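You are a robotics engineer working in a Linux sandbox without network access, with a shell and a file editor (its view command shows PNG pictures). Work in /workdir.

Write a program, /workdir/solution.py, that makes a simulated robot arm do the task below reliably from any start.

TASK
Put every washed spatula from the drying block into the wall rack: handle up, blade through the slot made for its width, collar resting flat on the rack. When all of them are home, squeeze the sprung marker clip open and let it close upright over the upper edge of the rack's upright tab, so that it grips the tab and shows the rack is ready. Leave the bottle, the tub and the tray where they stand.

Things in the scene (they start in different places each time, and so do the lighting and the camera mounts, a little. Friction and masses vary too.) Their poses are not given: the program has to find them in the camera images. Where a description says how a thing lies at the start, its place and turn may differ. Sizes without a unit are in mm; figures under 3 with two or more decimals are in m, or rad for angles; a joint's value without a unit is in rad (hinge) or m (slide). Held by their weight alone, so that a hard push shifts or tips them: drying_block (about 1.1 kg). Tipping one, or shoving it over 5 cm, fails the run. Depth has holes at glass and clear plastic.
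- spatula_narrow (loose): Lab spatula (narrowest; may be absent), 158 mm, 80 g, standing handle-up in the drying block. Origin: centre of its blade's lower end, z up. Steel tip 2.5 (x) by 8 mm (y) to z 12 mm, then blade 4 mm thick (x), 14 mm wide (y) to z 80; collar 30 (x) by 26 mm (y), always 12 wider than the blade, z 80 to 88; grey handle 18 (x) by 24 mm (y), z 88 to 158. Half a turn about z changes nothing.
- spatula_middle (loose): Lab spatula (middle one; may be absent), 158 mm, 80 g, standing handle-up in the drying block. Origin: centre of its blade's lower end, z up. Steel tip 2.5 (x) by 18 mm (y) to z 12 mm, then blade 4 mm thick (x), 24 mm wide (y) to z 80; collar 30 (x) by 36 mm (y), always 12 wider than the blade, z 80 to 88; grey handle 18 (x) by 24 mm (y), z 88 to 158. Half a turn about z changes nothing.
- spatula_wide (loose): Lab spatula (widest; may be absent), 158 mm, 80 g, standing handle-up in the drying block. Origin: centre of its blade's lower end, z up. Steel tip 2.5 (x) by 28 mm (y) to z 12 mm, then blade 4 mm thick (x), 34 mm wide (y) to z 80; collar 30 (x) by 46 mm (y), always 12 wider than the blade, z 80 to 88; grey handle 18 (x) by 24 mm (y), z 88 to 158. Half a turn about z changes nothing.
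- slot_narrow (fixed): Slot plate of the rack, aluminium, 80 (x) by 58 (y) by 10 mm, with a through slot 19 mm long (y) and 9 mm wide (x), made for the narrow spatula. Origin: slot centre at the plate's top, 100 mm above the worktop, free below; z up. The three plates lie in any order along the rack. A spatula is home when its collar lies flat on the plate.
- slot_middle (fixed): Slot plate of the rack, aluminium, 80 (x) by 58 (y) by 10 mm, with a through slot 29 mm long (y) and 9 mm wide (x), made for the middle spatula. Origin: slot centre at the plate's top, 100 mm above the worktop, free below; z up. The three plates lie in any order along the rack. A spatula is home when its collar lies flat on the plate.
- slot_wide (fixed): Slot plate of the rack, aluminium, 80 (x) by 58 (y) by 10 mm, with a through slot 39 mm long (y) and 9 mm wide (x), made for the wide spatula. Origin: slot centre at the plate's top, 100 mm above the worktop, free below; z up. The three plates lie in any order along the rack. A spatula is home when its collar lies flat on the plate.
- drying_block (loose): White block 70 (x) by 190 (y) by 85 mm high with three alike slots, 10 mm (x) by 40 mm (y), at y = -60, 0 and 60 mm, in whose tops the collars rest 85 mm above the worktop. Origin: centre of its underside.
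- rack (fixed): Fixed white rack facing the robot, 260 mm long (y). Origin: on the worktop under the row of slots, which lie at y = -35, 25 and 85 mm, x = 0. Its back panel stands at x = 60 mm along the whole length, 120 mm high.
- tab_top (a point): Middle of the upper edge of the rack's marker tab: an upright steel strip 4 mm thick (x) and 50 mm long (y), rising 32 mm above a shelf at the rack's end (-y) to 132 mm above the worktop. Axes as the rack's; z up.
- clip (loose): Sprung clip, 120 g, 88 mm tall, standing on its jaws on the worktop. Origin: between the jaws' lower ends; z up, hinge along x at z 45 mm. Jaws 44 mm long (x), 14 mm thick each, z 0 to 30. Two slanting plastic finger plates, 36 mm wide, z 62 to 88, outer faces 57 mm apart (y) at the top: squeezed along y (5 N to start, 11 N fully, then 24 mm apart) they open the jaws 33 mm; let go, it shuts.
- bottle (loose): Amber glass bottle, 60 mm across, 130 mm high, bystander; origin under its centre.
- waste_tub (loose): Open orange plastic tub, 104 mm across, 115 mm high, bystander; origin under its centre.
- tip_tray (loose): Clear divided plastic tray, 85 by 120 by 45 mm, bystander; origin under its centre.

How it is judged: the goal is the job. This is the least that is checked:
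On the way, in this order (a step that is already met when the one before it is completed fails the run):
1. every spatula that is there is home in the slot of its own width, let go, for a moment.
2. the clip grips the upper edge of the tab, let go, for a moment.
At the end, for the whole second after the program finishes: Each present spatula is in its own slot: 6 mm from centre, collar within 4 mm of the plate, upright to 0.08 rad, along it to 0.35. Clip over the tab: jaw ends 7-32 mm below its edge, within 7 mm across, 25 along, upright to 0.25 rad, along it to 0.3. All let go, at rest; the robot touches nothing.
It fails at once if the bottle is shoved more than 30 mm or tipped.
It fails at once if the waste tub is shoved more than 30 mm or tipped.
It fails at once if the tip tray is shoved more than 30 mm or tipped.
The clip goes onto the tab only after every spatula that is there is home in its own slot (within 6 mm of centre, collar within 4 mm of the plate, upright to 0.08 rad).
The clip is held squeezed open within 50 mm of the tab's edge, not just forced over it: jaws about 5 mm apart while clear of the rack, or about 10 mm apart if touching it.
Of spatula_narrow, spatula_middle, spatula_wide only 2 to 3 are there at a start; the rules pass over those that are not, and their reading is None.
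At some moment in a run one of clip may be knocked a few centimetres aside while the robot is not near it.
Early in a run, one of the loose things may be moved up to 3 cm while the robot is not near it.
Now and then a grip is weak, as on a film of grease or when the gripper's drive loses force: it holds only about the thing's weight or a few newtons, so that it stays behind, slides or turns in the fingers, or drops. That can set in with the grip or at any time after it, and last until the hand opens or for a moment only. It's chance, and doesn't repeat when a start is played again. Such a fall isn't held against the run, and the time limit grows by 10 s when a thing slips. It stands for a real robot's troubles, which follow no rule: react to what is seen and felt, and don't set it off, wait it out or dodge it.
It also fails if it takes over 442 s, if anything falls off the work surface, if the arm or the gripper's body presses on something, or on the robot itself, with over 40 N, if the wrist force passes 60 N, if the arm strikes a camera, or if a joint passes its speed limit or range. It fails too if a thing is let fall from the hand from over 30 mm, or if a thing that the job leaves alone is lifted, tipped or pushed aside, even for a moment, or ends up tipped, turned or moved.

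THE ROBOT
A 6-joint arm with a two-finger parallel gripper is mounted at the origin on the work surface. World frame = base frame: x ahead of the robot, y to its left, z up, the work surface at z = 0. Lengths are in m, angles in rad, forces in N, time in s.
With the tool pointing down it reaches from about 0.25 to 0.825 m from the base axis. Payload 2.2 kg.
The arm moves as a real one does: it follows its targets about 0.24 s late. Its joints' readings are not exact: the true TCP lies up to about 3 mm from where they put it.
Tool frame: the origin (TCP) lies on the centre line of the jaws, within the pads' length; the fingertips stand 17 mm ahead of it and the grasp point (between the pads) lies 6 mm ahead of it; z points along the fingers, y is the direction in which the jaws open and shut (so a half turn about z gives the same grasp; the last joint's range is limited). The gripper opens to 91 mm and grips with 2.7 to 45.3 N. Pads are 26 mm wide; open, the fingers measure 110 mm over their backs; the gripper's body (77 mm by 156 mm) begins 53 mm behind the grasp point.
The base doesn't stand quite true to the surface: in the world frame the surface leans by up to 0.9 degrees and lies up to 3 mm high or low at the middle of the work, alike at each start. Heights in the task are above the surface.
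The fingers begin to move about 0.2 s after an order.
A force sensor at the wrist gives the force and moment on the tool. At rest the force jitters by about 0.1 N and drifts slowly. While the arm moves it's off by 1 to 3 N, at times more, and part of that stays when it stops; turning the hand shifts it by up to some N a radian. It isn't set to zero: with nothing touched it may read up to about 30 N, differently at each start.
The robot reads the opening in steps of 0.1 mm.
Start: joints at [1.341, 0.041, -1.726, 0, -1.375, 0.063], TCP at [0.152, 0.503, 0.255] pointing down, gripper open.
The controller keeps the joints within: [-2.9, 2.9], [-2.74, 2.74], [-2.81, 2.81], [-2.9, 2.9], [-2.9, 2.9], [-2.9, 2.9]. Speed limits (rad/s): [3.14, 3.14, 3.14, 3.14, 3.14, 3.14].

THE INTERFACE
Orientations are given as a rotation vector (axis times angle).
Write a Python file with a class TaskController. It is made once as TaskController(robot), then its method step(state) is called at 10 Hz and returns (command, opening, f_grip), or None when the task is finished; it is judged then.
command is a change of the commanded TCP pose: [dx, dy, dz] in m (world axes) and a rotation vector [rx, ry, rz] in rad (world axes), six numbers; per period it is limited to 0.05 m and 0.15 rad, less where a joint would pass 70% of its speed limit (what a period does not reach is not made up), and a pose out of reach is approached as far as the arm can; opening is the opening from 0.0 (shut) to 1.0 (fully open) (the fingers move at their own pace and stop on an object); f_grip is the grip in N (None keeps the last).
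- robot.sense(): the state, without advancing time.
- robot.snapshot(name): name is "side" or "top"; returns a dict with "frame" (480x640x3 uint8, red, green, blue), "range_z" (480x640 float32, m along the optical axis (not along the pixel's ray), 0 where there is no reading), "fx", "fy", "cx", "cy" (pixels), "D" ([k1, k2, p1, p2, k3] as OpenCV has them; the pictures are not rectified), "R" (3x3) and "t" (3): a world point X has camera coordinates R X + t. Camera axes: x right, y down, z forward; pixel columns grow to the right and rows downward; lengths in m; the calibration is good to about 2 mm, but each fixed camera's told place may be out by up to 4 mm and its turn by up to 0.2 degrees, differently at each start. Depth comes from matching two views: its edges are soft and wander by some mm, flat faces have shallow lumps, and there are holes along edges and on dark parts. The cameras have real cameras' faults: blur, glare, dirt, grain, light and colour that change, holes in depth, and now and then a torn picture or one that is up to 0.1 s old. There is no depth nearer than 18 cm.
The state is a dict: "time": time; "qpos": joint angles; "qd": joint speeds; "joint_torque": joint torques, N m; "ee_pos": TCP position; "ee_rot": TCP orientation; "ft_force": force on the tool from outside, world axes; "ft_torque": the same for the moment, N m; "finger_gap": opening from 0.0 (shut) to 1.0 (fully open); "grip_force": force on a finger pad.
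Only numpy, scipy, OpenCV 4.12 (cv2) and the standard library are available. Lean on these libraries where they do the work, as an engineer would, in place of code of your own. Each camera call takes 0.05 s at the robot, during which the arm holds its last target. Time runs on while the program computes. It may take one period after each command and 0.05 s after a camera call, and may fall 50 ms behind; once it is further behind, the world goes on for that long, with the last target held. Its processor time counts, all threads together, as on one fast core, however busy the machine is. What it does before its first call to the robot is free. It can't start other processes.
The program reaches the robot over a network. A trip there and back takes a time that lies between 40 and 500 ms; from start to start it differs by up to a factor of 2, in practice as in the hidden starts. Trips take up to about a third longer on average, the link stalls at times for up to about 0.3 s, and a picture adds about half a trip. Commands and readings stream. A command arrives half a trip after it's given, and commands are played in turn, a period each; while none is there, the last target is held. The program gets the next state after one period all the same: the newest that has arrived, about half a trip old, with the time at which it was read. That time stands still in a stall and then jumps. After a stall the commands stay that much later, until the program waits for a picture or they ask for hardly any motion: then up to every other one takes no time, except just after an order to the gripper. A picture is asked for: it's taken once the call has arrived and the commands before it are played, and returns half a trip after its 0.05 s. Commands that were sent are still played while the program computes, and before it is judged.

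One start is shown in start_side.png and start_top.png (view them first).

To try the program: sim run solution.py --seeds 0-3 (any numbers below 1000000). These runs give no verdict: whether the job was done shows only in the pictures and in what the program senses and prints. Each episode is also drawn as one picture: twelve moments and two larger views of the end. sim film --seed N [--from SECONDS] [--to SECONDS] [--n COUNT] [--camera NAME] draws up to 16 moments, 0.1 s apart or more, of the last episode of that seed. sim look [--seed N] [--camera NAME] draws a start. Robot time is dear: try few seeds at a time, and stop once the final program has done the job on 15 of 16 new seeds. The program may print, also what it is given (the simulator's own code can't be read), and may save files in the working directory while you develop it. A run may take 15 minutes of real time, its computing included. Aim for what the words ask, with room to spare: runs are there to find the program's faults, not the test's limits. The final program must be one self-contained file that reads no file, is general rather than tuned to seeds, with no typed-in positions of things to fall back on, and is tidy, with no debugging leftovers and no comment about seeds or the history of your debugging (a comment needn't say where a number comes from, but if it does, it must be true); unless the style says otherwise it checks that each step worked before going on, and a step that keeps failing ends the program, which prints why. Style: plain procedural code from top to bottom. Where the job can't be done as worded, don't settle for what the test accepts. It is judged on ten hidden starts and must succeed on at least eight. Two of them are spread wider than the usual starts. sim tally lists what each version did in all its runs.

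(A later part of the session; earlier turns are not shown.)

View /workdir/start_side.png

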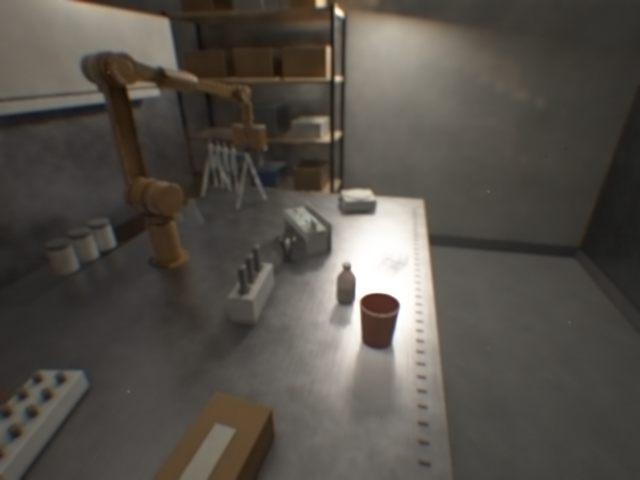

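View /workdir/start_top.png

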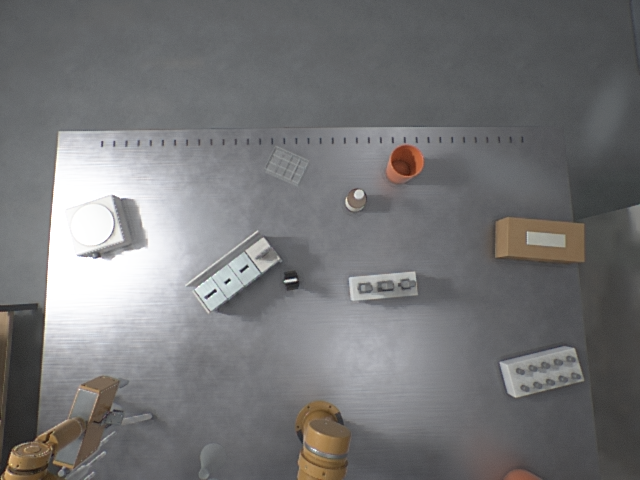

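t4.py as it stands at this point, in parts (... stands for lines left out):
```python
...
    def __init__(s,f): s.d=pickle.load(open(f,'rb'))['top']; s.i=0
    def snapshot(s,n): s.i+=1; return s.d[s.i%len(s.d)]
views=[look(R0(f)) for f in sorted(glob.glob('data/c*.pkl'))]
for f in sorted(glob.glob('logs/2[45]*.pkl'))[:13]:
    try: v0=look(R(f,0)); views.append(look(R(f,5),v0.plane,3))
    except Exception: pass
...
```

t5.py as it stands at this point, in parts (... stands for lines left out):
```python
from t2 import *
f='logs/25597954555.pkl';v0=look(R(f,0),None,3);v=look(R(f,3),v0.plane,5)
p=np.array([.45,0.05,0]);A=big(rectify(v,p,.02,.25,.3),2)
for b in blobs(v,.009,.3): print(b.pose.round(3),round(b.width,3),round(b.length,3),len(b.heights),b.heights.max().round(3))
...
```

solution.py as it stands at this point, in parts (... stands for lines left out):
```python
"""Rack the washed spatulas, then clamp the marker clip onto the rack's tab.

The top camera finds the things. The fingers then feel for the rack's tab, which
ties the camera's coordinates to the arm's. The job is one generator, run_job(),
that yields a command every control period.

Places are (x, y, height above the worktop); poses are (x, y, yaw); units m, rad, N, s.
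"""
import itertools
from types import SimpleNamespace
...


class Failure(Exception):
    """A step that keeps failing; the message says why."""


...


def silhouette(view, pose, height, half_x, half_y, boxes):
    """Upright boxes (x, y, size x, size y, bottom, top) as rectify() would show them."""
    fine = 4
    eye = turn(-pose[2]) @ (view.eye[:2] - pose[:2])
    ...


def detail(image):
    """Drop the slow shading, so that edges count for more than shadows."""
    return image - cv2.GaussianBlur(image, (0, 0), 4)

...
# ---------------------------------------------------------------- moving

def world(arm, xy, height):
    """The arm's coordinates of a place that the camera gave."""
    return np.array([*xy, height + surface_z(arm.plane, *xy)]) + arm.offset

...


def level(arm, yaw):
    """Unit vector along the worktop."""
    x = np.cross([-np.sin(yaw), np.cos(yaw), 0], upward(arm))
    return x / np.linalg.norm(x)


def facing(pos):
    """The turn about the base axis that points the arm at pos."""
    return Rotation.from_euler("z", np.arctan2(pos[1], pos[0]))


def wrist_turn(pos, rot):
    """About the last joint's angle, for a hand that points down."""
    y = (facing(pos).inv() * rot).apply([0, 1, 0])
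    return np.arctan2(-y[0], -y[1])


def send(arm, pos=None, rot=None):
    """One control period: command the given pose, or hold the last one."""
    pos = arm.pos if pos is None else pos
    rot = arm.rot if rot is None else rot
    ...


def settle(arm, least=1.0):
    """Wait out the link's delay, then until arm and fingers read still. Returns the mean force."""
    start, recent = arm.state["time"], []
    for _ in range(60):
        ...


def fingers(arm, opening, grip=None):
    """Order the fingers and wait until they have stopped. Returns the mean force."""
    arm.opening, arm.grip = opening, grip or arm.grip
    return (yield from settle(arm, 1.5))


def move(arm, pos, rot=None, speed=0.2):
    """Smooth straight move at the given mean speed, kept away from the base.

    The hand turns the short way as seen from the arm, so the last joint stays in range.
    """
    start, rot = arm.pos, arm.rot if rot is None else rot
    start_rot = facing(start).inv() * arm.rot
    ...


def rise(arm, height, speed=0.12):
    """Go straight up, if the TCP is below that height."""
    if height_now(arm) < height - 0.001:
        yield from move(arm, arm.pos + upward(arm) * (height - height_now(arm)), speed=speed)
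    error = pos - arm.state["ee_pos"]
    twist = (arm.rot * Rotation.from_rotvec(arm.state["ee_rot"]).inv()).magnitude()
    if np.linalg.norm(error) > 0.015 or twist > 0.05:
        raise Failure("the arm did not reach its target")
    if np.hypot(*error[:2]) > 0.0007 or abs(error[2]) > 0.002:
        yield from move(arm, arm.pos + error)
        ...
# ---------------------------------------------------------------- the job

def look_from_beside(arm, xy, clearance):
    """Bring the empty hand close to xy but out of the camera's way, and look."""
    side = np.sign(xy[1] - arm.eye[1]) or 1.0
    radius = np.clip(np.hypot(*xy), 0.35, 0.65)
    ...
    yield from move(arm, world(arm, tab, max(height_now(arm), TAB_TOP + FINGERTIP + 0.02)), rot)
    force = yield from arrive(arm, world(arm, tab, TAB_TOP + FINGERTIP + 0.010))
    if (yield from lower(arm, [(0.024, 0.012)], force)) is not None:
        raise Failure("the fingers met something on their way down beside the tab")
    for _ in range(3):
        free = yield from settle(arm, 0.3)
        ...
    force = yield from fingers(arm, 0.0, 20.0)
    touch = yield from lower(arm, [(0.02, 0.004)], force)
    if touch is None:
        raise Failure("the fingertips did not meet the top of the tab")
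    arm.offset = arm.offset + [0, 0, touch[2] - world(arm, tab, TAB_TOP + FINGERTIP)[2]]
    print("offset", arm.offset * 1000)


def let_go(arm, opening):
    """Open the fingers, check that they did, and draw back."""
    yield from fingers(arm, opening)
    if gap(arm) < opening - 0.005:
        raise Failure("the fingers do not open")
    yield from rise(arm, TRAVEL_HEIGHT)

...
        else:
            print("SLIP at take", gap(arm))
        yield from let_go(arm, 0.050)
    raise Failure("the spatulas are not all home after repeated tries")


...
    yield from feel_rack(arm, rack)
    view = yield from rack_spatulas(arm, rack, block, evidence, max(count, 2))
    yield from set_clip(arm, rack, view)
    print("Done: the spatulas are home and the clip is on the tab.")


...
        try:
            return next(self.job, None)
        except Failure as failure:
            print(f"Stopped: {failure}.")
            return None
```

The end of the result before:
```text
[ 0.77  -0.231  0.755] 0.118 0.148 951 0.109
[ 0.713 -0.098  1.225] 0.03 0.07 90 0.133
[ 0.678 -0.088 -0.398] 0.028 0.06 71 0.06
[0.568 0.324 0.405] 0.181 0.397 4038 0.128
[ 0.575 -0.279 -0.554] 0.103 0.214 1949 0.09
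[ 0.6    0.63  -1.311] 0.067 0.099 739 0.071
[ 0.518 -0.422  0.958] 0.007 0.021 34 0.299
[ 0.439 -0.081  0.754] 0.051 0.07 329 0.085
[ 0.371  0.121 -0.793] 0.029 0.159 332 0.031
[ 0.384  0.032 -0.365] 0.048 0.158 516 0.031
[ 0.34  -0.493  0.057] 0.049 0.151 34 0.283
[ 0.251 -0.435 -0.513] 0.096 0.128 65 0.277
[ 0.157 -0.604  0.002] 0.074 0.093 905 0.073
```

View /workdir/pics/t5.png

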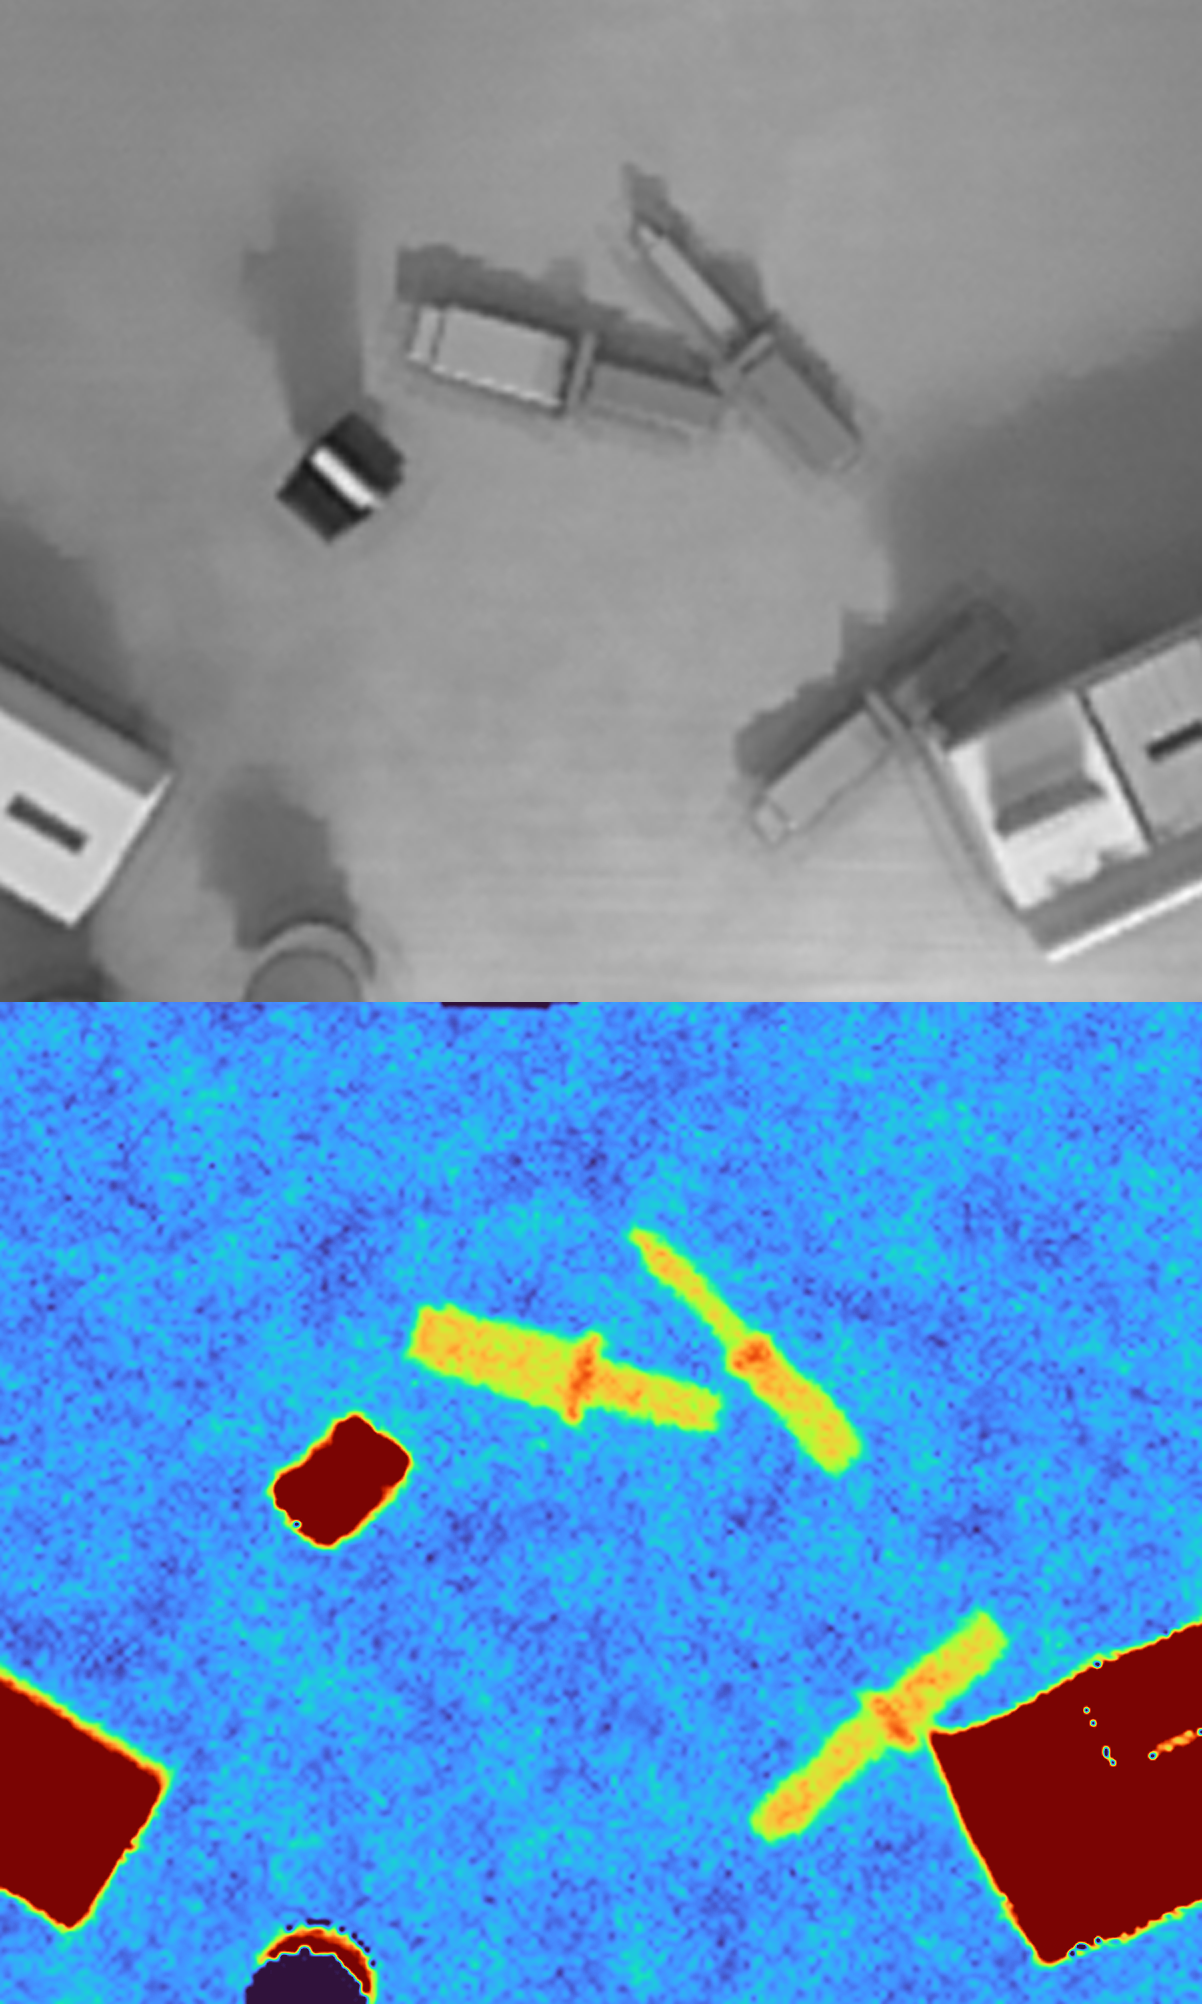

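```bash
cd /workdir; mkdir -p old; mv part_*.py exp*.py old/; cat > solution.py <<'E'
"""Rack the washed spatulas, then clamp the marker clip onto the rack's tab.

The top camera finds the things. The fingers then feel for the rack's tab, which ties
the camera's coordinates to the arm's. The job is one generator, run_job(), that yields
a command every control period.

Heights are above the worktop; a pose is (x, y, yaw); units are m, rad, N and s.
"""
import itertools
from types import SimpleNamespace

import cv2
import numpy as np
from scipy import ndimage, optimize
from scipy.spatial.transform import Rotation

# Spatulas. A "kind" is an index into NAMES, BLADE_WIDTH and SLOT_LENGTH.
NAMES = ("narrow", "middle", "wide")
BLADE_WIDTH = (0.014, 0.024, 0.034)
BLADE_THICKNESS = 0.004
TIP_LENGTH = 0.012
BLADE_LENGTH = 0.080
SPATULA_LENGTH = 0.158
HANDLE_SIZE = (0.018, 0.024)

# Drying block, rack and clip, each in its own axes.
BLOCK_TOP = 0.085
BLOCK_SLOT_Y = (-0.060, 0.0, 0.060)
PLATE_TOP = 0.100
PLATE_BOTTOM = 0.090
PLATE_FRONT_X = -0.040
RACK_SLOT_Y = (-0.035, 0.025, 0.085)
SLOT_LENGTH = (0.019, 0.029, 0.039)
TAB_Y = -0.105
TAB_TOP = 0.132
TAB_SIZE = (0.004, 0.050)
CLIP_AT_REST = 0.055        # finger gap on the plates under a light grip
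CLIP_SQUEEZED = 0.024

# Robot.
PERIOD = 0.1
MAX_GAP = 0.091
FINGERTIP = 0.017           # fingertips ahead of the TCP
GRASP_POINT = 0.006         # ahead of the TCP
BODY_ABOVE = 0.047          # gripper's body behind the TCP
BODY_HALF = (0.086, 0.046)  # half the body along and across the closing direction, with a margin

# How the job is done.
TRAVEL_HEIGHT = 0.27        # TCP, hand empty
CARRY_HEIGHT = 0.22         # end of a carried blade
HANDLE_HOLD = 0.128         # TCP above the blade's end
CLIP_HOLD = 0.088           # TCP above the clip's jaw ends
CLIP_DEPTH = 0.020          # jaw ends below the tab's edge
SPATULA_GRIP = 15.0
CLIP_GRIP = 25.0
LIGHT_GRIP = 4.0            # lets a handle slide and turn between the pads
CONTACT_FORCE = 3.0
# Where to try a slot, in mm: along the pads, where the grasp does not centre the handle, and across.
SEARCH = ((0, 0), (-4, 0), (4, 0), (-8, 0), (8, 0), (0, 3.5), (0, -3.5),
          (-12, 0), (12, 0), (-16, 0), (16, 0))


class Failure(Exception):
    """A step that keeps failing; the message says why."""


# ---------------------------------------------------------------- geometry

def turn(yaw):
    return np.array([[np.cos(yaw), -np.sin(yaw)], [np.sin(yaw), np.cos(yaw)]])


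def at(pose, x, y, yaw=0.0):
    """World pose of (x, y, yaw), given in the axes of a thing that stands at pose."""
    return np.array([*(pose[:2] + turn(pose[2]) @ [x, y]), pose[2] + yaw])


def bearing(xy):
    return np.arctan2(xy[1], xy[0])


def half_turn(angle):
    """The angle brought into [-pi/2, pi/2) by half turns."""
    return (angle + np.pi / 2) % np.pi - np.pi / 2


def surface_z(plane, x, y):
    return plane[0] * x + plane[1] * y + plane[2]


def in_reach(x, y):
    return (x > 0.12) & (np.hypot(x, y) > 0.2) & (np.hypot(x, y) < 0.9) & (abs(y) < 0.65)


# ---------------------------------------------------------------- seeing

def fit_worktop(points):
    x, y, z = points.reshape(-1, 3)[::7].T
    keep = in_reach(x, y) & (x < 0.8) & (abs(y) < 0.5) & (abs(z) < 0.025)
    for _ in range(4):
        plane = np.linalg.lstsq(np.c_[x, y, np.ones_like(x)][keep], z[keep], rcond=None)[0]
        error = z - surface_z(plane, x, y)
        keep &= abs(error) < 2.5 * error[keep].std()
    return plane


def look(robot, count, plane=None):
    """Median of several top pictures, with the place and height of every pixel."""
    shots = [robot.snapshot("top") for _ in range(count)]
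    shot = shots[0]
    K = np.array([[shot["fx"], 0, shot["cx"]], [0, shot["fy"], shot["cy"]], [0, 0, 1]])
    greys = [cv2.cvtColor(s["frame"], cv2.COLOR_RGB2GRAY) for s in shots]
    depths = np.sort([s["range_z"] for s in shots], axis=0)
    middle = np.minimum(((depths == 0).sum(axis=0) + count) // 2, count - 1)
    depth = np.take_along_axis(depths, middle[None], 0)[0]
    depth = np.where(depth > 0, depth, np.nan)
    pixels = np.dstack(np.meshgrid(np.arange(depth.shape[1]), np.arange(depth.shape[0])))
    rays = cv2.undistortPoints(pixels.reshape(-1, 1, 2).astype(np.float32), K, shot["D"])
    in_camera = np.dstack([rays.reshape(pixels.shape) * depth[..., None], depth])
    points = (in_camera - shot["t"]) @ shot["R"]
    if plane is None:
        plane = fit_worktop(points)
    x, y, z = points.transpose(2, 0, 1)
    return SimpleNamespace(
        grey=np.median(greys, axis=0).astype(np.float32), xy=points[..., :2],
        height=np.where(in_reach(x, y), z - surface_z(plane, x, y), np.nan),
        plane=plane, K=K, D=shot["D"], rvec=cv2.Rodrigues(shot["R"])[0], t=shot["t"],
        eye=-shot["R"].T @ shot["t"])


def grid(half_x, half_y):
    """Millimetre grid about a thing's origin: x from row to row, y from column to column."""
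    return np.meshgrid(*(np.arange(-round(h * 1000), round(h * 1000) + 1) / 1000
                         for h in (half_x, half_y)), indexing="ij")


def rectify(view, image, pose, height, half_x, half_y):
    """A picture from the top camera, resampled on a level grid() at that pose and height."""
    xy = np.dstack(grid(half_x, half_y)) @ turn(pose[2]).T + pose[:2]
    points = np.dstack([xy, height + surface_z(view.plane, xy[..., 0], xy[..., 1])])
    uv = cv2.projectPoints(points.reshape(-1, 3), view.rvec, view.t, view.K, view.D)[0]
    return cv2.remap(image, uv.reshape(xy.shape).astype(np.float32), None, cv2.INTER_CUBIC)


def silhouette(view, boxes, pose, height, half_x, half_y):
    """Upright boxes (x, y, size x, size y, bottom, top) as rectify() would show them."""
    fine = 4
    eye = turn(-pose[2]) @ (view.eye[:2] - pose[:2])
    eye_height = view.eye[2] - surface_z(view.plane, *pose[:2])
    rows, columns = grid(half_x, half_y)[0].shape
    image = np.zeros((rows * fine, columns * fine), np.float32)
    for x, y, size_x, size_y, bottom, top in boxes:
        corners = np.array([
            eye + ([x + i * size_x, y + j * size_y] - eye) * (eye_height - height) / (eye_height - z)
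            for i in (-0.5, 0.5) for j in (-0.5, 0.5) for z in (bottom, top)])
        cells = ((corners + [half_x, half_y]) * 1000 + 0.5) * fine - 0.5
        cv2.fillConvexPoly(image, cv2.convexHull(np.round(cells[:, ::-1]).astype(np.int32)), 1.0)
    return cv2.GaussianBlur(cv2.resize(image, (columns, rows), interpolation=cv2.INTER_AREA), (0, 0), 1.2)


def match(image, template, pose):
    """Best correlation of the template in an image rectified at pose, and the pose there."""
    scores = cv2.matchTemplate(image, template.astype(np.float32), cv2.TM_CCOEFF_NORMED)
    fine = cv2.resize(scores, None, fx=5, fy=5, interpolation=cv2.INTER_CUBIC)
    peak = np.unravel_index(fine.argmax(), fine.shape)
    return float(fine.max()), at(pose, *((peak - (np.array(fine.shape) - 1) / 2) / 5000))


def detail(image):
    """Drop the slow shading, so that edges count for more than shadows."""
    return image - cv2.GaussianBlur(image, (0, 0), 4.5)


def between(view, low, high):
    """Mask of the pixels between two heights."""
    return (view.height > low) & (view.height < high)


def over(view, pose, half_x, half_y):
    """Mask of the pixels that lie over a rectangle."""
    local = (view.xy - pose[:2]) @ turn(pose[2])
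    return (abs(local[..., 0]) < half_x) & (abs(local[..., 1]) < half_y)


def crowded(view, pose, halves, height):
    """Whether something on the worktop rises above that height within a rectangle."""
    return np.sum(over(view, pose, *halves) & between(view, height, 0.2)) >= 8


def blobs(view, mask, least):
    """Connected patches of the mask, each with its enclosing rectangle, long side along y."""
    labels, _ = ndimage.label(ndimage.binary_opening(mask, np.ones((2, 2))))
    found = []
    for number, window in enumerate(ndimage.find_objects(labels), 1):
        inside = labels[window] == number
        if inside.sum() < least:
            continue
        centre, (width, length), angle = cv2.minAreaRect(view.xy[window][inside].astype(np.float32))
        if width > length:
            width, length, angle = length, width, angle + 90
        found.append(SimpleNamespace(pose=np.array([*centre, half_turn(np.radians(angle))]),
                                     width=width, length=length, heights=view.height[window][inside]))
    return found


def find_rack(view):
    """The rack's pose, its tab's pose and the pose of each kind's slot; or None."""
    brightness = np.log(view.grey + 20)

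    def fit(pose, template, half_x, half_y):
        return match(detail(rectify(view, brightness, pose, PLATE_TOP, half_x, half_y)), template, pose)

    fits = []
    for blob in blobs(view, between(view, PLATE_TOP - 0.008, PLATE_TOP + 0.008), 600):
        if not (0.06 < blob.width < 0.15 and 0.15 < blob.length < 0.32):
            continue
        pose = at(blob.pose, 0, 0, 0 if np.cos(blob.pose[2] - bearing(blob.pose)) > 0 else np.pi)
        for order in itertools.permutations(range(3)):
            slots = [(0, y - RACK_SLOT_Y[1], 0.009, SLOT_LENGTH[kind], PLATE_TOP, PLATE_TOP)
                     for y, kind in zip(RACK_SLOT_Y, order)]
            template = detail(-silhouette(view, slots, pose, PLATE_TOP, 0.012, 0.087))
            fits += [(*fit(at(pose, 0, 0.03, yaw), template, 0.045, 0.135), order, template)
                     for yaw in np.linspace(-0.09, 0.09, 7)]
    if not fits:
        return None
    score, middle, order, template = max(fits, key=lambda found: found[0])
    if score < 0.45:
        return None
    yaws = np.linspace(-0.03, 0.03, 13)
    scores = np.array([fit(at(middle, 0, 0, yaw), template, 0.016, 0.091)[0] for yaw in yaws])
    yaw = np.average(yaws, weights=np.maximum(scores - (scores.max() - 0.03), 0))
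    pose = at(fit(at(middle, 0, 0, yaw), template, 0.016, 0.091)[1], 0, -RACK_SLOT_Y[1])
    return SimpleNamespace(pose=pose, tab=at(pose, 0, TAB_Y),
                           slots=[at(pose, 0, RACK_SLOT_Y[order.index(kind)]) for kind in range(3)])


def find_block(view, last=None):
    """The drying block's pose, with the same end forward as in its last pose; else that last pose."""
    yaw = 0.0 if last is None else last[2]
    for blob in blobs(view, between(view, BLOCK_TOP - 0.009, BLOCK_TOP + 0.009), 500):
        if 0.06 < blob.width < 0.095 and 0.17 < blob.length < 0.215:
            return np.array([*blob.pose[:2], yaw + half_turn(blob.pose[2] - yaw)])
    return last


def handle_stands(view, slot, seat):
    """Whether a handle stands over the slot, as high as it does with its collar on the seat."""
    top = seat + SPATULA_LENGTH - BLADE_LENGTH
    heights = np.sort(view.height[over(view, slot, 0.018, 0.026) & between(view, seat, top + 0.06)])
    return len(heights) >= 10 and abs(heights[-10] - top) < 0.009


def match_spatula(view, slot):
    """For each kind, the score and pose of such a spatula standing in that slot of the block."""
    window = (slot, BLOCK_TOP, 0.030, 0.042)
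    image = detail(rectify(view, np.log(view.grey + 20), *window))
    hole = (0, 0, 0.010, 0.040, BLOCK_TOP, BLOCK_TOP)
    handle = (0, 0, *HANDLE_SIZE, BLOCK_TOP, BLOCK_TOP + SPATULA_LENGTH - BLADE_LENGTH)
    fits = []
    for width in BLADE_WIDTH:
        collar = (0, 0, 0.030, width + 0.012, BLOCK_TOP, BLOCK_TOP + 0.008)
        darkness = (1.25 * silhouette(view, [hole, collar, handle], *window)
                    - 0.25 * silhouette(view, [collar, handle], *window)
                    - 0.25 * silhouette(view, [handle], *window))
        fits.append(match(image, detail(-darkness)[7:-7, 13:-13], slot))
    return fits


def find_spatulas(view, block, kinds, evidence):
    """{kind: (slot number, pose)} of the spatulas in the block, each one of the given kinds.

    evidence[slot number, kind] sums the scores of all looks. A close call goes to the
    narrower kind, because that mistake is felt at the rack and the opposite one is not.
    """
    fits = {}
    for number, y in enumerate(BLOCK_SLOT_Y):
        if handle_stands(view, at(block, 0, y), BLOCK_TOP):
            fits[number] = match_spatula(view, at(block, 0, y))
            evidence[number] += [score - 0.025 * kind for kind, (score, _) in enumerate(fits[number])]
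    numbers = list(fits)
    rows, columns = optimize.linear_sum_assignment(evidence[numbers][:, kinds], maximize=True)
    return {kinds[j]: (numbers[i], fits[numbers[i]][kinds[j]][1]) for i, j in zip(rows, columns)}


def lying_relief(kind, flat):
    """Height map of a spatula that rests on its collar and its handle's end, blade towards +x."""
    along, across = grid(0.088, 0.030)
    z = SPATULA_LENGTH / 2 - along
    parts = [(0, TIP_LENGTH, 0.0025, BLADE_WIDTH[kind] - 0.006),
             (TIP_LENGTH, BLADE_LENGTH, BLADE_THICKNESS, BLADE_WIDTH[kind]),
             (BLADE_LENGTH, BLADE_LENGTH + 0.008, 0.030, BLADE_WIDTH[kind] + 0.012),
             (BLADE_LENGTH + 0.008, SPATULA_LENGTH, *HANDLE_SIZE)]
    parts = [(low, high, x, y) if flat else (low, high, y, x) for low, high, x, y in parts]
    collar, handle = parts[2:]
    axis = (handle[2] + (collar[2] - handle[2]) * (SPATULA_LENGTH - z) / (SPATULA_LENGTH - collar[1])) / 2
    relief = sum(((z >= low) & (z < high) & (abs(across) < width / 2)) * (axis + thickness / 2)
                 for low, high, thickness, width in parts)
    return cv2.GaussianBlur(relief, (0, 0), 2)


def find_lying_spatula(view, kind):
    """Pose of the middle of a spatula lying on the worktop, x towards its blade; or None."""
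    low = between(view, 0.009, 0.055) & ~ndimage.binary_dilation(view.height > 0.055, iterations=3)
    relief = np.where(low, view.height, 0).astype(np.float32)
    templates = [lying_relief(kind, flat) for flat in (True, False)]
    fits = []
    for blob in blobs(view, low, 100):
        if blob.width < 0.08 and 0.11 < blob.length < 0.2:
            for end, yaw in itertools.product((-np.pi / 2, np.pi / 2), np.linspace(-0.2, 0.2, 11)):
                guess = at(blob.pose, 0, 0, end + yaw)
                image = rectify(view, relief, guess, 0.02, 0.115, 0.045)
                fits += [match(image, template, guess) for template in templates]
    score, pose = max(fits, key=lambda found: found[0], default=(0, None))
    return pose if score > 0.75 else None


def find_clip(view, rack, block):
    """Pose of the clip standing on the worktop, or None. It is dark, with a bright hinge."""
    others = over(view, at(rack.pose, 0.01, -0.01), 0.062, 0.142) | over(view, block, 0.043, 0.103)
    body = [(0, 0, 0.044, 0.028, 0, 0.030), (0, 0, 0.036, 0.036, 0.030, 0.062),
            (0, 0, 0.036, 0.048, 0.070, 0.075),
            (0, 0.025, 0.036, 0.006, 0.084, 0.088), (0, -0.025, 0.036, 0.006, 0.084, 0.088)]
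    hinge = [(0, 0, 0.040, 0.008, 0.048, 0.048)]
    fits = []
    for blob in blobs(view, between(view, 0.05, 0.2) & ~others, 70):
        if blob.width < 0.065 and 0.04 < blob.length < 0.085 and 0.07 < np.percentile(blob.heights, 95) < 0.1:
            for yaw in np.arange(-np.pi / 2, np.pi / 2, 0.04):
                guess = at(blob.pose, 0, 0, yaw)
                window = (guess, 0.05, 0.030, 0.036)
                template = 1.6 * silhouette(view, hinge, *window) - silhouette(view, body, *window)
                fits.append(match(rectify(view, view.grey, guess, 0.05, 0.042, 0.048), template, guess))
    score, pose = max(fits, key=lambda found: found[0], default=(0, None))
    return pose if score > 0.6 else None


def clip_plates(view, pose, base):
    """Heights and middle of the tops of the two finger plates of a clip at about that place, or None."""
    tops = []
    for side in (-1, 1):
        inside = over(view, at(pose, 0, side * 0.027), 0.035, 0.017) & between(view, base + 0.05, base + 0.125)
        if inside.sum() < 20:
            return None
        highest = np.argsort(view.height[inside])[-15:]
        tops.append([*view.xy[inside][highest].mean(axis=0), view.height[inside][highest].mean()])
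    return np.array(tops)[:, 2], np.mean(tops, axis=0)[:2]


# ---------------------------------------------------------------- moving

def world(arm, xy, height):
    """The arm's coordinates of a place that the camera gave."""
    return np.array([xy[0], xy[1], height + surface_z(arm.plane, xy[0], xy[1])]) + arm.offset


def height_of(arm, pos):
    return pos[2] - world(arm, pos, 0)[2]


def upward(arm):
    normal = np.array([-arm.plane[0], -arm.plane[1], 1.0])
    return normal / np.linalg.norm(normal)


def level(arm, yaw):
    """Unit vector along the worktop."""
    x = np.cross([-np.sin(yaw), np.cos(yaw), 0], upward(arm))
    return x / np.linalg.norm(x)


def facing(pos):
    """The turn about the base axis that points the arm at pos."""
    return Rotation.from_euler("z", bearing(pos))


def wrist_turn(pos, rot):
    """About the last joint's angle, for a hand that points down."""
    return -bearing((facing(pos).inv() * rot).apply([1, 0, 0]))


def hand_heading(arm, yaw):
    """Tool rotation that points down, with the tool's x axis along yaw."""
    x, z = level(arm, yaw), -upward(arm)
    return Rotation.from_matrix(np.c_[x, np.cross(z, x), z])


def hand_down(arm, pose):
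    """Tool rotation that points down, with the jaws closing along the x axis of pose.

    Of the two such rotations, this is the nearer one that leaves the last joint well in range.
    """
    options = [hand_heading(arm, pose[2] + side * np.pi / 2) for side in (1, -1)]
    options = [rot for rot in options if abs(wrist_turn(pose, rot)) < 2.4]
    return min(options, key=lambda rot: abs(wrist_turn(pose, rot) - wrist_turn(arm.pos, arm.rot)))


def gap(arm):
    return arm.state["finger_gap"] * MAX_GAP


def holds(arm, size):
    return abs(gap(arm) - size) < 0.0028 + 0.04 * size


def grips_firmly(arm, size):
    return holds(arm, size) and arm.state["grip_force"] > 0.6 * arm.grip


def send(arm, pos=None, rot=None):
    """One control period: command the given pose, or hold the last one."""
    pos = arm.pos if pos is None else pos
    rot = arm.rot if rot is None else rot
    command = np.r_[pos - arm.pos, (rot * arm.rot.inv()).as_rotvec()]
    arm.pos, arm.rot = pos, rot
    yield command, arm.opening / MAX_GAP, arm.grip


def settle(arm, least=1.0):
    """Wait out the link's delay, then until arm and fingers read still. Returns the mean force."""
    start, recent = arm.state["time"], []
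    for _ in range(60):
        yield from send(arm)
        if not recent or arm.state["time"] > recent[-1]["time"]:
            recent = recent[-3:] + [arm.state]
        readings = np.array([[*s["ee_pos"], s["finger_gap"] * MAX_GAP] for s in recent])
        if arm.state["time"] - start >= least and len(recent) == 4 and np.ptp(readings, axis=0).max() < 0.0004:
            break
    return np.mean([s["ft_force"] for s in recent], axis=0)


def fingers(arm, opening, grip=None):
    """Order the fingers and wait until they have stopped. Returns the mean force."""
    arm.opening, arm.grip = opening, grip or arm.grip
    return (yield from settle(arm, 1.5))


def move(arm, pos, rot=None, speed=0.2):
    """Smooth straight move at the given mean speed, kept away from the base.

    The hand turns the short way as seen from the arm, so the last joint stays in range.
    """
    start, rot = arm.pos, arm.rot if rot is None else rot
    start_rot = facing(start).inv() * arm.rot
    spin = (facing(pos).inv() * rot * start_rot.inv()).as_rotvec()
    distance = np.linalg.norm(pos - start)
    angle = np.linalg.norm(spin + [0, 0, bearing(pos) - bearing(start)])
    seconds = max(distance / speed, max(angle, np.linalg.norm(spin)) / 0.6, 3 * np.sqrt(distance))
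    steps = max(3, int(np.ceil(seconds / PERIOD)))
    nearest = min(0.3, np.hypot(*start[:2]), np.hypot(*pos[:2]))
    for share in (1 - np.cos(np.pi * np.arange(1, steps + 1) / steps)) / 2:
        point = start + share * (pos - start)
        point[:2] *= max(1, nearest / np.hypot(*point[:2]))
        yield from send(arm, point, facing(point) * Rotation.from_rotvec(share * spin) * start_rot)


def rise(arm, height):
    """Go straight up, if the TCP is below that height."""
    short = height - height_of(arm, arm.pos)
    if short > 0.001:
        yield from move(arm, arm.pos + upward(arm) * short, speed=0.12)


def cross_to(arm, pose, height, rot=None):
    """Rise to that height and cross over to pose; by default the jaws close along its x axis."""
    yield from rise(arm, height)
    yield from move(arm, world(arm, pose, height), hand_down(arm, pose) if rot is None else rot)


def arrive(arm, xy, height):
    """Move, settle and make up what the arm's reading still lacks. Returns the mean force."""
    pos = world(arm, xy, height)
    yield from move(arm, pos)
    force = yield from settle(arm)
    error = pos - arm.state["ee_pos"]
    twist = (arm.rot * Rotation.from_rotvec(arm.state["ee_rot"]).inv()).magnitude()
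    if np.linalg.norm(error) > 0.015 or twist > 0.05:
        raise Failure("the arm did not reach its target")
    if np.hypot(*error[:2]) > 0.0007 or abs(error[2]) > 0.002:
        yield from move(arm, arm.pos + error)
        force = yield from settle(arm)
    return force


def lower(arm, stages, free_force, held=None, limit=CONTACT_FORCE):
    """Go down through stages of (TCP height, speed), as long as nothing pushes back.

    It also stops when the finger gap leaves the size held. Returns the height at which it
    stopped, with the load taken off again, or None if it went all the way.
    """
    up, start = upward(arm), arm.pos
    heights = [height_of(arm, start)]
    for height, speed in stages:
        if height < heights[-1]:
            steps = int(np.ceil((heights[-1] - height) / speed / PERIOD))
            heights += list(np.linspace(heights[-1], height, steps + 1)[1:])
    for height in heights + [heights[-1]] * 12:     # the readings trail by about a second
        yield from send(arm, start + up * (height - heights[0]))
        push = arm.state["ft_force"] - free_force
        if push @ up > limit or np.linalg.norm(push) > limit + 9 or (held and not holds(arm, held)):
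            stop = height_of(arm, arm.state["ee_pos"])
            yield from send(arm, start + up * (stop - heights[0]))
            yield from settle(arm)
            return stop
    return None


def let_go(arm, opening):
    """Open the fingers, check that they did, and draw back."""
    for _ in range(3):
        yield from fingers(arm, opening)
        if gap(arm) > opening - 0.005:
            yield from rise(arm, TRAVEL_HEIGHT)
            return
    raise Failure("the fingers do not open")


def look_from_beside(arm, xy, clearance, count=3):
    """Bring the empty hand close to xy but out of the camera's way, and look."""
    side = 1 if xy[1] > arm.eye[1] else -1
    radius = np.clip(np.hypot(xy[0], xy[1]), 0.35, 0.65)
    spot = at(np.array([0, 0, bearing(xy) + side * clearance / radius]), radius, 0)
    yield from cross_to(arm, spot, TRAVEL_HEIGHT)
    yield from settle(arm, 0.3)
    return look(arm.robot, count, arm.plane)


# ---------------------------------------------------------------- feeling for the rack

def pinch_tab(arm, tab, size):
    """Close lightly on the tab along the x axis of that pose, and correct arm.offset along it.

    The first finger to touch stops both: the gap left gives the error, the force its sign.
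    """
    axis, level_with_tab = level(arm, tab[2]), TAB_TOP + FINGERTIP
    arm.opening = size + 0.034
    yield from cross_to(arm, tab, level_with_tab + 0.025)
    force = yield from arrive(arm, tab, level_with_tab + 0.010)
    if (yield from lower(arm, [(level_with_tab - 0.014, 0.010)], force)) is not None:
        raise Failure("the fingers met something on their way down beside the tab")
    for _ in range(3):
        force = yield from settle(arm, 0.3)
        push = ((yield from fingers(arm, 0.0, 3.0)) - force) @ axis
        slack = (gap(arm) - size) / 2
        centre = arm.state["ee_pos"] + axis * np.sign(push) * max(slack, 0)
        yield from fingers(arm, size + 0.034)
        if abs(slack) < 0.0007 or (slack > 0 and abs(push) > 1.5):
            arm.offset = arm.offset + axis * ((centre - world(arm, tab, TAB_TOP)) @ axis)
            return
    raise Failure("the fingers do not find the tab where the camera shows it")


def feel_rack(arm, rack):
    """Find by touch how far the arm's coordinates are offset from the camera's."""
    level_with_tab = TAB_TOP + FINGERTIP
    yield from cross_to(arm, rack.tab, TRAVEL_HEIGHT)
    yield from pinch_tab(arm, rack.tab, TAB_SIZE[0])
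    yield from pinch_tab(arm, at(rack.tab, 0, 0, np.pi / 2), TAB_SIZE[1])
    yield from move(arm, world(arm, rack.tab, level_with_tab + 0.010))
    force = yield from fingers(arm, 0.0, 20.0)
    touch = yield from lower(arm, [(level_with_tab - 0.012, 0.004)], force)
    if touch is None:
        raise Failure("the fingertips did not meet the top of the tab")
    arm.offset = arm.offset + [0, 0, touch - level_with_tab]


# ---------------------------------------------------------------- the spatulas

def take_spatula(arm, pose):
    """Grip the handle of a spatula in the block and draw it out. Returns whether it is held."""
    level_with_top = BLOCK_TOP - BLADE_LENGTH + SPATULA_LENGTH + FINGERTIP
    hold = BLOCK_TOP - BLADE_LENGTH + HANDLE_HOLD
    arm.opening = 0.050
    yield from cross_to(arm, pose, TRAVEL_HEIGHT)
    force = yield from arrive(arm, pose, level_with_top + 0.008)
    if (yield from lower(arm, [(level_with_top - 0.014, 0.010), (hold, 0.04)], force)) is not None:
        return False
    yield from fingers(arm, 0.0, SPATULA_GRIP)
    if not grips_firmly(arm, HANDLE_SIZE[0]):
        return False
    yield from rise(arm, CARRY_HEIGHT + HANDLE_HOLD)
    return holds(arm, HANDLE_SIZE[0])


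def seat_spatula(arm, slot, seat, size, first_try=0.0):
    """Lower the spatula, held by that size of its handle, through the slot onto its collar.

    Returns how far along the pads the slot was found, or None if the spatula is lost or
    will not go in.
    """
    hand = at(slot, 0, 0, 0 if size == HANDLE_SIZE[0] else np.pi / 2)
    entry = seat + HANDLE_HOLD          # TCP height at which the tip enters the slot
    hover = entry + 0.050               # leaves room for a spatula that has slid down
    yield from cross_to(arm, hand, CARRY_HEIGHT + HANDLE_HOLD)
    for along, across in np.array(SEARCH) / 1000:
        if not holds(arm, size):
            break
        force = yield from arrive(arm, at(hand, across, first_try + along), hover)
        seated = entry - BLADE_LENGTH
        stages = [(entry + 0.005, 0.02), (entry - TIP_LENGTH - 0.005, 0.005), (entry - 0.036, 0.01),
                  (seated + 0.006, 0.02), (seated - 0.022, 0.004)]
        stop = yield from lower(arm, stages, force, size)
        if stop is not None and seated + 0.008 < stop < entry - TIP_LENGTH - 0.010 and holds(arm, size):
            # Stopped with the blade in the slot: let the handle slide and straighten in the fingers.
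            yield from fingers(arm, 0.0, LIGHT_GRIP)
            stop = yield from lower(arm, [(seated, 0.006)], force, size, limit=14.0)
            yield from fingers(arm, 0.0, SPATULA_GRIP)
        if not holds(arm, size):
            break
        if stop is None or stop <= seated + 0.008:
            return first_try + along
        if stop > entry + 0.006:
            entry = stop
        hover = max(entry + 0.007, stop + TIP_LENGTH + 0.006)
        yield from rise(arm, hover)
    return None


def take_lying_spatula(arm, view, pose):
    """Grip the handle of a spatula on the worktop, blade along the tool's x axis.

    Returns the size of the handle between the pads, or None if it is not held.
    """
    hand = at(pose, SPATULA_LENGTH / 2 - (HANDLE_HOLD - GRASP_POINT), 0)
    if not 0.26 < np.hypot(*hand[:2]) < 0.8:
        raise Failure("the fallen spatula is out of reach")
    if crowded(view, at(hand, 0, 0, np.pi / 2), BODY_HALF, FINGERTIP + BODY_ABOVE - 0.004):
        raise Failure("the fallen spatula lies too close to something for the hand to reach it")
    # Where the last joint cannot turn far enough, the closing fingers swing the spatula into line.
    wrist = np.clip(wrist_turn(hand, hand_heading(arm, hand[2])), -2.7, 2.7)
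    arm.opening = 0.055
    yield from cross_to(arm, hand, TRAVEL_HEIGHT, hand_heading(arm, bearing(hand)))
    yield from move(arm, arm.pos, hand_heading(arm, bearing(hand) - wrist))
    force = yield from arrive(arm, hand, FINGERTIP + 0.045)
    stop = yield from lower(arm, [(FINGERTIP + 0.008, 0.008), (FINGERTIP - 0.006, 0.004)], force)
    if stop is None or stop > FINGERTIP + 0.008:
        return None
    yield from move(arm, arm.pos + 0.003 * upward(arm))
    yield from fingers(arm, 0.0, SPATULA_GRIP)
    size = min(HANDLE_SIZE, key=lambda size: abs(gap(arm) - size))
    if not grips_firmly(arm, size):
        return None
    yield from rise(arm, CARRY_HEIGHT)
    return size


def swing_upright(arm, view, free_slots, half_thickness):
    """Hook the level blade under a slot plate and circle the hand up round the plate's edge.

    The lightly held spatula turns between the pads until it hangs flat against that edge.
    """
    radius, angles = 0.095, np.linspace(-0.45, np.pi / 2, 70)
    clear = [slot for slot in free_slots if not crowded(view, at(slot, -0.14, 0, np.pi / 2), (0.086, 0.085), 0.045)]
    if not clear:
        raise Failure("there is no room in front of the rack to stand the fallen spatula up")
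    edge = at(clear[0], PLATE_FRONT_X - half_thickness, 0)
    arc = [(at(edge, -radius * np.cos(angle), 0), PLATE_BOTTOM + GRASP_POINT + radius * np.sin(angle))
           for angle in angles]
    start = at(edge, -HANDLE_HOLD - 0.012, 0)
    yield from cross_to(arm, start, CARRY_HEIGHT, hand_heading(arm, edge[2]))
    yield from arrive(arm, start, arc[0][1])
    force = yield from fingers(arm, 0.0, LIGHT_GRIP)
    approach = [(xy, arc[0][1]) for xy in np.linspace(start, arc[0][0], 25)]
    for xy, height in approach + arc:
        yield from send(arm, world(arm, xy, height))
        if np.linalg.norm(arm.state["ft_force"] - force) > 12:
            yield from send(arm, arm.state["ee_pos"])
            raise Failure("the fallen spatula jammed while it was being stood up")
    yield from settle(arm)
    yield from fingers(arm, 0.0, SPATULA_GRIP)
    yield from move(arm, world(arm, at(edge, -0.008, 0), arc[-1][1]))


def recover_spatula(arm, rack, block, kind, home):
    """Pick a fallen spatula off the worktop, stand it up and put it in its slot."""
    view = yield from look_from_beside(arm, block, 0.3, count=7)
    pose = find_lying_spatula(view, kind)
    if pose is None:
        view = yield from look_from_beside(arm, rack.pose, 0.35, count=7)
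        pose = find_lying_spatula(view, kind)
    if pose is None:
        raise Failure(f"the {NAMES[kind]} spatula fell and is not to be seen lying on the worktop")
    size = yield from take_lying_spatula(arm, view, pose)
    if size is None:
        yield from let_go(arm, 0.055)
        return
    thickness = BLADE_THICKNESS if size == HANDLE_SIZE[1] else BLADE_WIDTH[kind]
    yield from swing_upright(arm, view, [rack.slots[k] for k in range(3) if k not in home], thickness / 2)
    found = yield from seat_spatula(arm, rack.slots[kind], PLATE_TOP, size)
    if found is None and holds(arm, size):
        raise Failure(f"the fallen {NAMES[kind]} spatula does not go into its slot")
    yield from let_go(arm, size + 0.016)


def rack_spatulas(arm, rack, block, evidence, count):
    """Move the spatulas, widest first, until the camera shows them all home. Returns the block's pose."""
    size, first_try, kind = HANDLE_SIZE[0], 0.0, None
    for _ in range(count + 6):
        view = yield from look_from_beside(arm, block, 0.17)
        block = find_block(view, block)
        home = [k for k in range(3) if handle_stands(view, rack.slots[k], PLATE_TOP)]
        waiting = find_spatulas(view, block, [k for k in range(3) if k not in home], evidence)
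        count = max(count, len(home) + len(waiting))
        if len(home) == count:
            return block
        if len(home) + len(waiting) < count and kind is not None and kind not in home:
            print(f"The {NAMES[kind]} spatula has fallen.")
            yield from recover_spatula(arm, rack, block, kind, home)
            continue
        if not waiting:
            continue
        kind = max(waiting)
        number, pose = waiting[kind]
        if (yield from take_spatula(arm, pose)):
            found = yield from seat_spatula(arm, rack.slots[kind], PLATE_TOP, size, first_try)
            if found is not None:
                first_try = np.clip(found, -0.004, 0.004)
            elif holds(arm, size):
                print(f"The spatula does not go into the {NAMES[kind]} slot; putting it back.")
                evidence[number, kind] -= 0.15
                if (yield from seat_spatula(arm, pose, BLOCK_TOP, size)) is None and holds(arm, size):
                    raise Failure("the spatula goes neither into the rack nor back into the block")
            else:
                print(f"The {NAMES[kind]} spatula slipped out of the hand.")
        else:
            print(f"No firm grip on the {NAMES[kind]} spatula.")
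        yield from let_go(arm, 0.050)
    raise Failure("the spatulas are not all home after repeated tries")


# ---------------------------------------------------------------- the clip

def take_clip(arm, hand, hold, on_worktop):
    """Grip the clip's finger plates with the TCP at that height and squeeze. Returns whether it is open."""
    arm.opening = 0.082
    yield from cross_to(arm, hand, TRAVEL_HEIGHT)
    force = yield from arrive(arm, hand, hold + 0.027)
    if (yield from lower(arm, [(hold, 0.010)], force)) is not None:
        return False
    if on_worktop:
        # The clip grows taller as it opens, so it is lifted a little first.
        yield from fingers(arm, 0.0, 6.0)
        if not holds(arm, CLIP_AT_REST):
            return False
        yield from move(arm, arm.pos + 0.012 * upward(arm))
    yield from fingers(arm, 0.0, CLIP_GRIP)
    return grips_firmly(arm, CLIP_SQUEEZED)


def fit_clip(arm, rack, hold):
    """Carry the open clip to the tab and lower it over the edge. Returns whether it is there."""
    level_with_tab = TAB_TOP + hold
    yield from cross_to(arm, rack.tab, level_with_tab + 0.055)
    if not holds(arm, CLIP_SQUEEZED):
        return False
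    force = yield from arrive(arm, rack.tab, level_with_tab + 0.022)
    stages = [(level_with_tab + 0.008, 0.012), (level_with_tab - CLIP_DEPTH, 0.007)]
    stop = yield from lower(arm, stages, force, CLIP_SQUEEZED)
    return stop is None or stop < level_with_tab - 0.008


def set_clip_down(arm, hand, hold):
    """Stand a clip that is still between the fingers back on the worktop."""
    if gap(arm) < 0.015:
        return
    if np.hypot(*(arm.pos - world(arm, hand, 0))[:2]) > 0.02:
        yield from cross_to(arm, hand, TAB_TOP + hold + 0.055)
    force = yield from arrive(arm, hand, min(hold + 0.030, height_of(arm, arm.pos)))
    yield from lower(arm, [(hold - 0.005, 0.006)], force)


def clamp_clip(arm, rack, block):
    """Put the clip on the tab, until the camera shows it sitting there as it should."""
    tab_as_clip = at(rack.tab, 0, 0, np.pi / 2)
    view = look(arm.robot, 3, arm.plane)
    hand, tall = None, None     # where the clip last stood, and how tall it looked there
    for _ in range(5):
        clip = find_clip(view, rack, block)
        if clip is not None:
            # It may have been knocked aside meanwhile, so the look that counts is from close by.
            view = yield from look_from_beside(arm, clip, 0.15)
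            clip = find_clip(view, rack, block)
        standing = None if clip is None else clip_plates(view, clip, 0.0)
        on_tab = None if tall is None else clip_plates(view, tab_as_clip, TAB_TOP - CLIP_DEPTH)
        if standing is not None:
            hand, tall = at(clip, 0, 0, np.pi / 2), standing[0].mean()
            hold = CLIP_HOLD + 0.005 * crowded(view, hand, BODY_HALF, CLIP_HOLD + BODY_ABOVE - 0.015)
            if crowded(view, hand, BODY_HALF, hold + BODY_ABOVE):
                raise Failure("the clip stands too close to something tall for the hand to reach it")
            taken = yield from take_clip(arm, hand, hold, on_worktop=True)
            if not (taken and (yield from fit_clip(arm, rack, hold))):
                print("The clip did not get onto the tab.")
                if gap(arm) < 0.07:
                    yield from set_clip_down(arm, hand, hold)
            yield from let_go(arm, 0.082)
        elif on_tab is not None:
            heights, middle = on_tab
            depth = TAB_TOP + tall - heights.mean()
            across, along = turn(-rack.tab[2]) @ (middle - rack.tab[:2])
            if 0.010 < depth < 0.030 and np.ptp(heights) < 0.011 and abs(across) < 0.010 and abs(along) < 0.020:
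                return
            print("The clip sits badly on the tab; setting it again.")
            if (yield from take_clip(arm, at(rack.tab, 0, along), TAB_TOP - depth + CLIP_HOLD, on_worktop=False)):
                if not (yield from fit_clip(arm, rack, CLIP_HOLD)):
                    yield from set_clip_down(arm, hand, CLIP_HOLD)
            yield from let_go(arm, 0.082)
        view = yield from look_from_beside(arm, block, 0.17, count=5)
    raise Failure("the clip is not seen standing upright, or does not stay on the tab")


# ---------------------------------------------------------------- the job

def run_job(arm):
    arm.pos, arm.rot = arm.state["ee_pos"], Rotation.from_rotvec(arm.state["ee_rot"])
    for _ in range(4):
        view = look(arm.robot, 5)
        rack, block = find_rack(view), find_block(view)
        evidence = np.zeros((3, 3))
        count = 0 if block is None else len(find_spatulas(view, block, [0, 1, 2], evidence))
        if rack is not None and count > 0:
            break
    else:
        raise Failure("the camera does not show the rack and the drying block with its spatulas")
    arm.plane, arm.eye = view.plane, view.eye

    yield from feel_rack(arm, rack)
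    block = yield from rack_spatulas(arm, rack, block, evidence, count)
    yield from clamp_clip(arm, rack, block)

    view = look(arm.robot, 3, arm.plane)
    if sum(handle_stands(view, slot, PLATE_TOP) for slot in rack.slots) < count:
        raise Failure("a spatula is no longer home")
    print("Done: the spatulas are home and the clip is on the tab.")


class TaskController:
    def __init__(self, robot):
        self.arm = SimpleNamespace(robot=robot, offset=np.zeros(3), opening=MAX_GAP, grip=SPATULA_GRIP)
        self.job = run_job(self.arm)

    def step(self, state):
        self.arm.state = state
        try:
            return next(self.job, None)
        except Failure as failure:
            print(f"Stopped: {failure}.")
            return None
E
cat > t6.py <<'E'
import pickle,glob,time
exec(open('solution.py').read())
np.set_printoptions(precision=3,suppress=True,linewidth=200)
class R:
    def __init__(s,f,i): s.f=f; s.i=i
    def snapshot(s,n): s.i+=1; return pickle.load(open(s.f+'.%d'%(s.i-1),'rb'))
if __name__=='__main__':
  _m=match
  for f in sorted(glob.glob('logs/2[45]*.pkl'))[:13]:
    D=pickle.load(open(f,'rb'));n=len(D['shots'])
    if n<14: continue
    v0=look(R(f,0),5);rk=find_rack(v0);b=find_block(v0);ev=np.zeros((3,3));sp=find_spatulas(v0,b,[0,1,2],ev)
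    c0=find_clip(v0,rk,b);v1=look(R(f,n-6),3,v0.plane);b1=find_block(v1,b);c1=find_clip(v1,rk,b1);v2=look(R(f,n-3),3,v0.plane)
    st=clip_plates(v1,c1,0);ot=clip_plates(v2,at(rk.tab,0,0,np.pi/2),.112)
    print(f,rk.pose,b,b1,ev.round(2).tolist(),'\n   clip',c0,c1,st[0],ot[0],'depth %.3f'%(.132+st[0].mean()-ot[0].mean()),turn(-rk.tab[2])@(ot[1]-rk.tab[:2]),[handle_stands(v2,s,.1) for s in rk.slots],clip_plates(v1,at(rk.tab,0,0,np.pi/2),.112),find_clip(v2,rk,b),find_lying_spatula(v0,1),crowded(v1,at(c1,0,0,np.pi/2),BODY_HALF,.12))
  f='logs/25597954555.pkl';v0=look(R(f,0),3);v=look(R(f,3),5,v0.plane)
  for k in range(3):
    log=[]
    def match(*a): r=_m(*a);log.append(r);return r
    t=time.process_time();print(k,find_lying_spatula(v,k),time.process_time()-t)
    for i in range(0,len(log),22): print('    ',max(log[i:i+22],key=lambda r:r[0]))
E
python3 t6.py
```

```text
logs/24973593448.pkl [0.465 0.381 0.355] [ 0.485 -0.341 -1.081] [ 0.485 -0.341 -1.081] [[0.53, 0.75, 0.43], [0.72, 0.47, 0.25], [0.25, 0.42, 0.75]] 
   clip [ 0.511 -0.1   -0.135] [ 0.511 -0.102  3.033] [0.081 0.085] [0.194 0.191] depth 0.023 [-0.001 -0.002] [np.True_, np.True_, np.True_] None None None False
Traceback (most recent call last):
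  File "/workdir/t6.py", line 14, in <module>
    st=clip_plates(v1,c1,0);ot=clip_plates(v2,at(rk.tab,0,0,np.pi/2),.112)
  File "<string>", line 340, in clip_plates
  File "<string>", line 75, in at
TypeError: 'NoneType' object is not subscriptable
```

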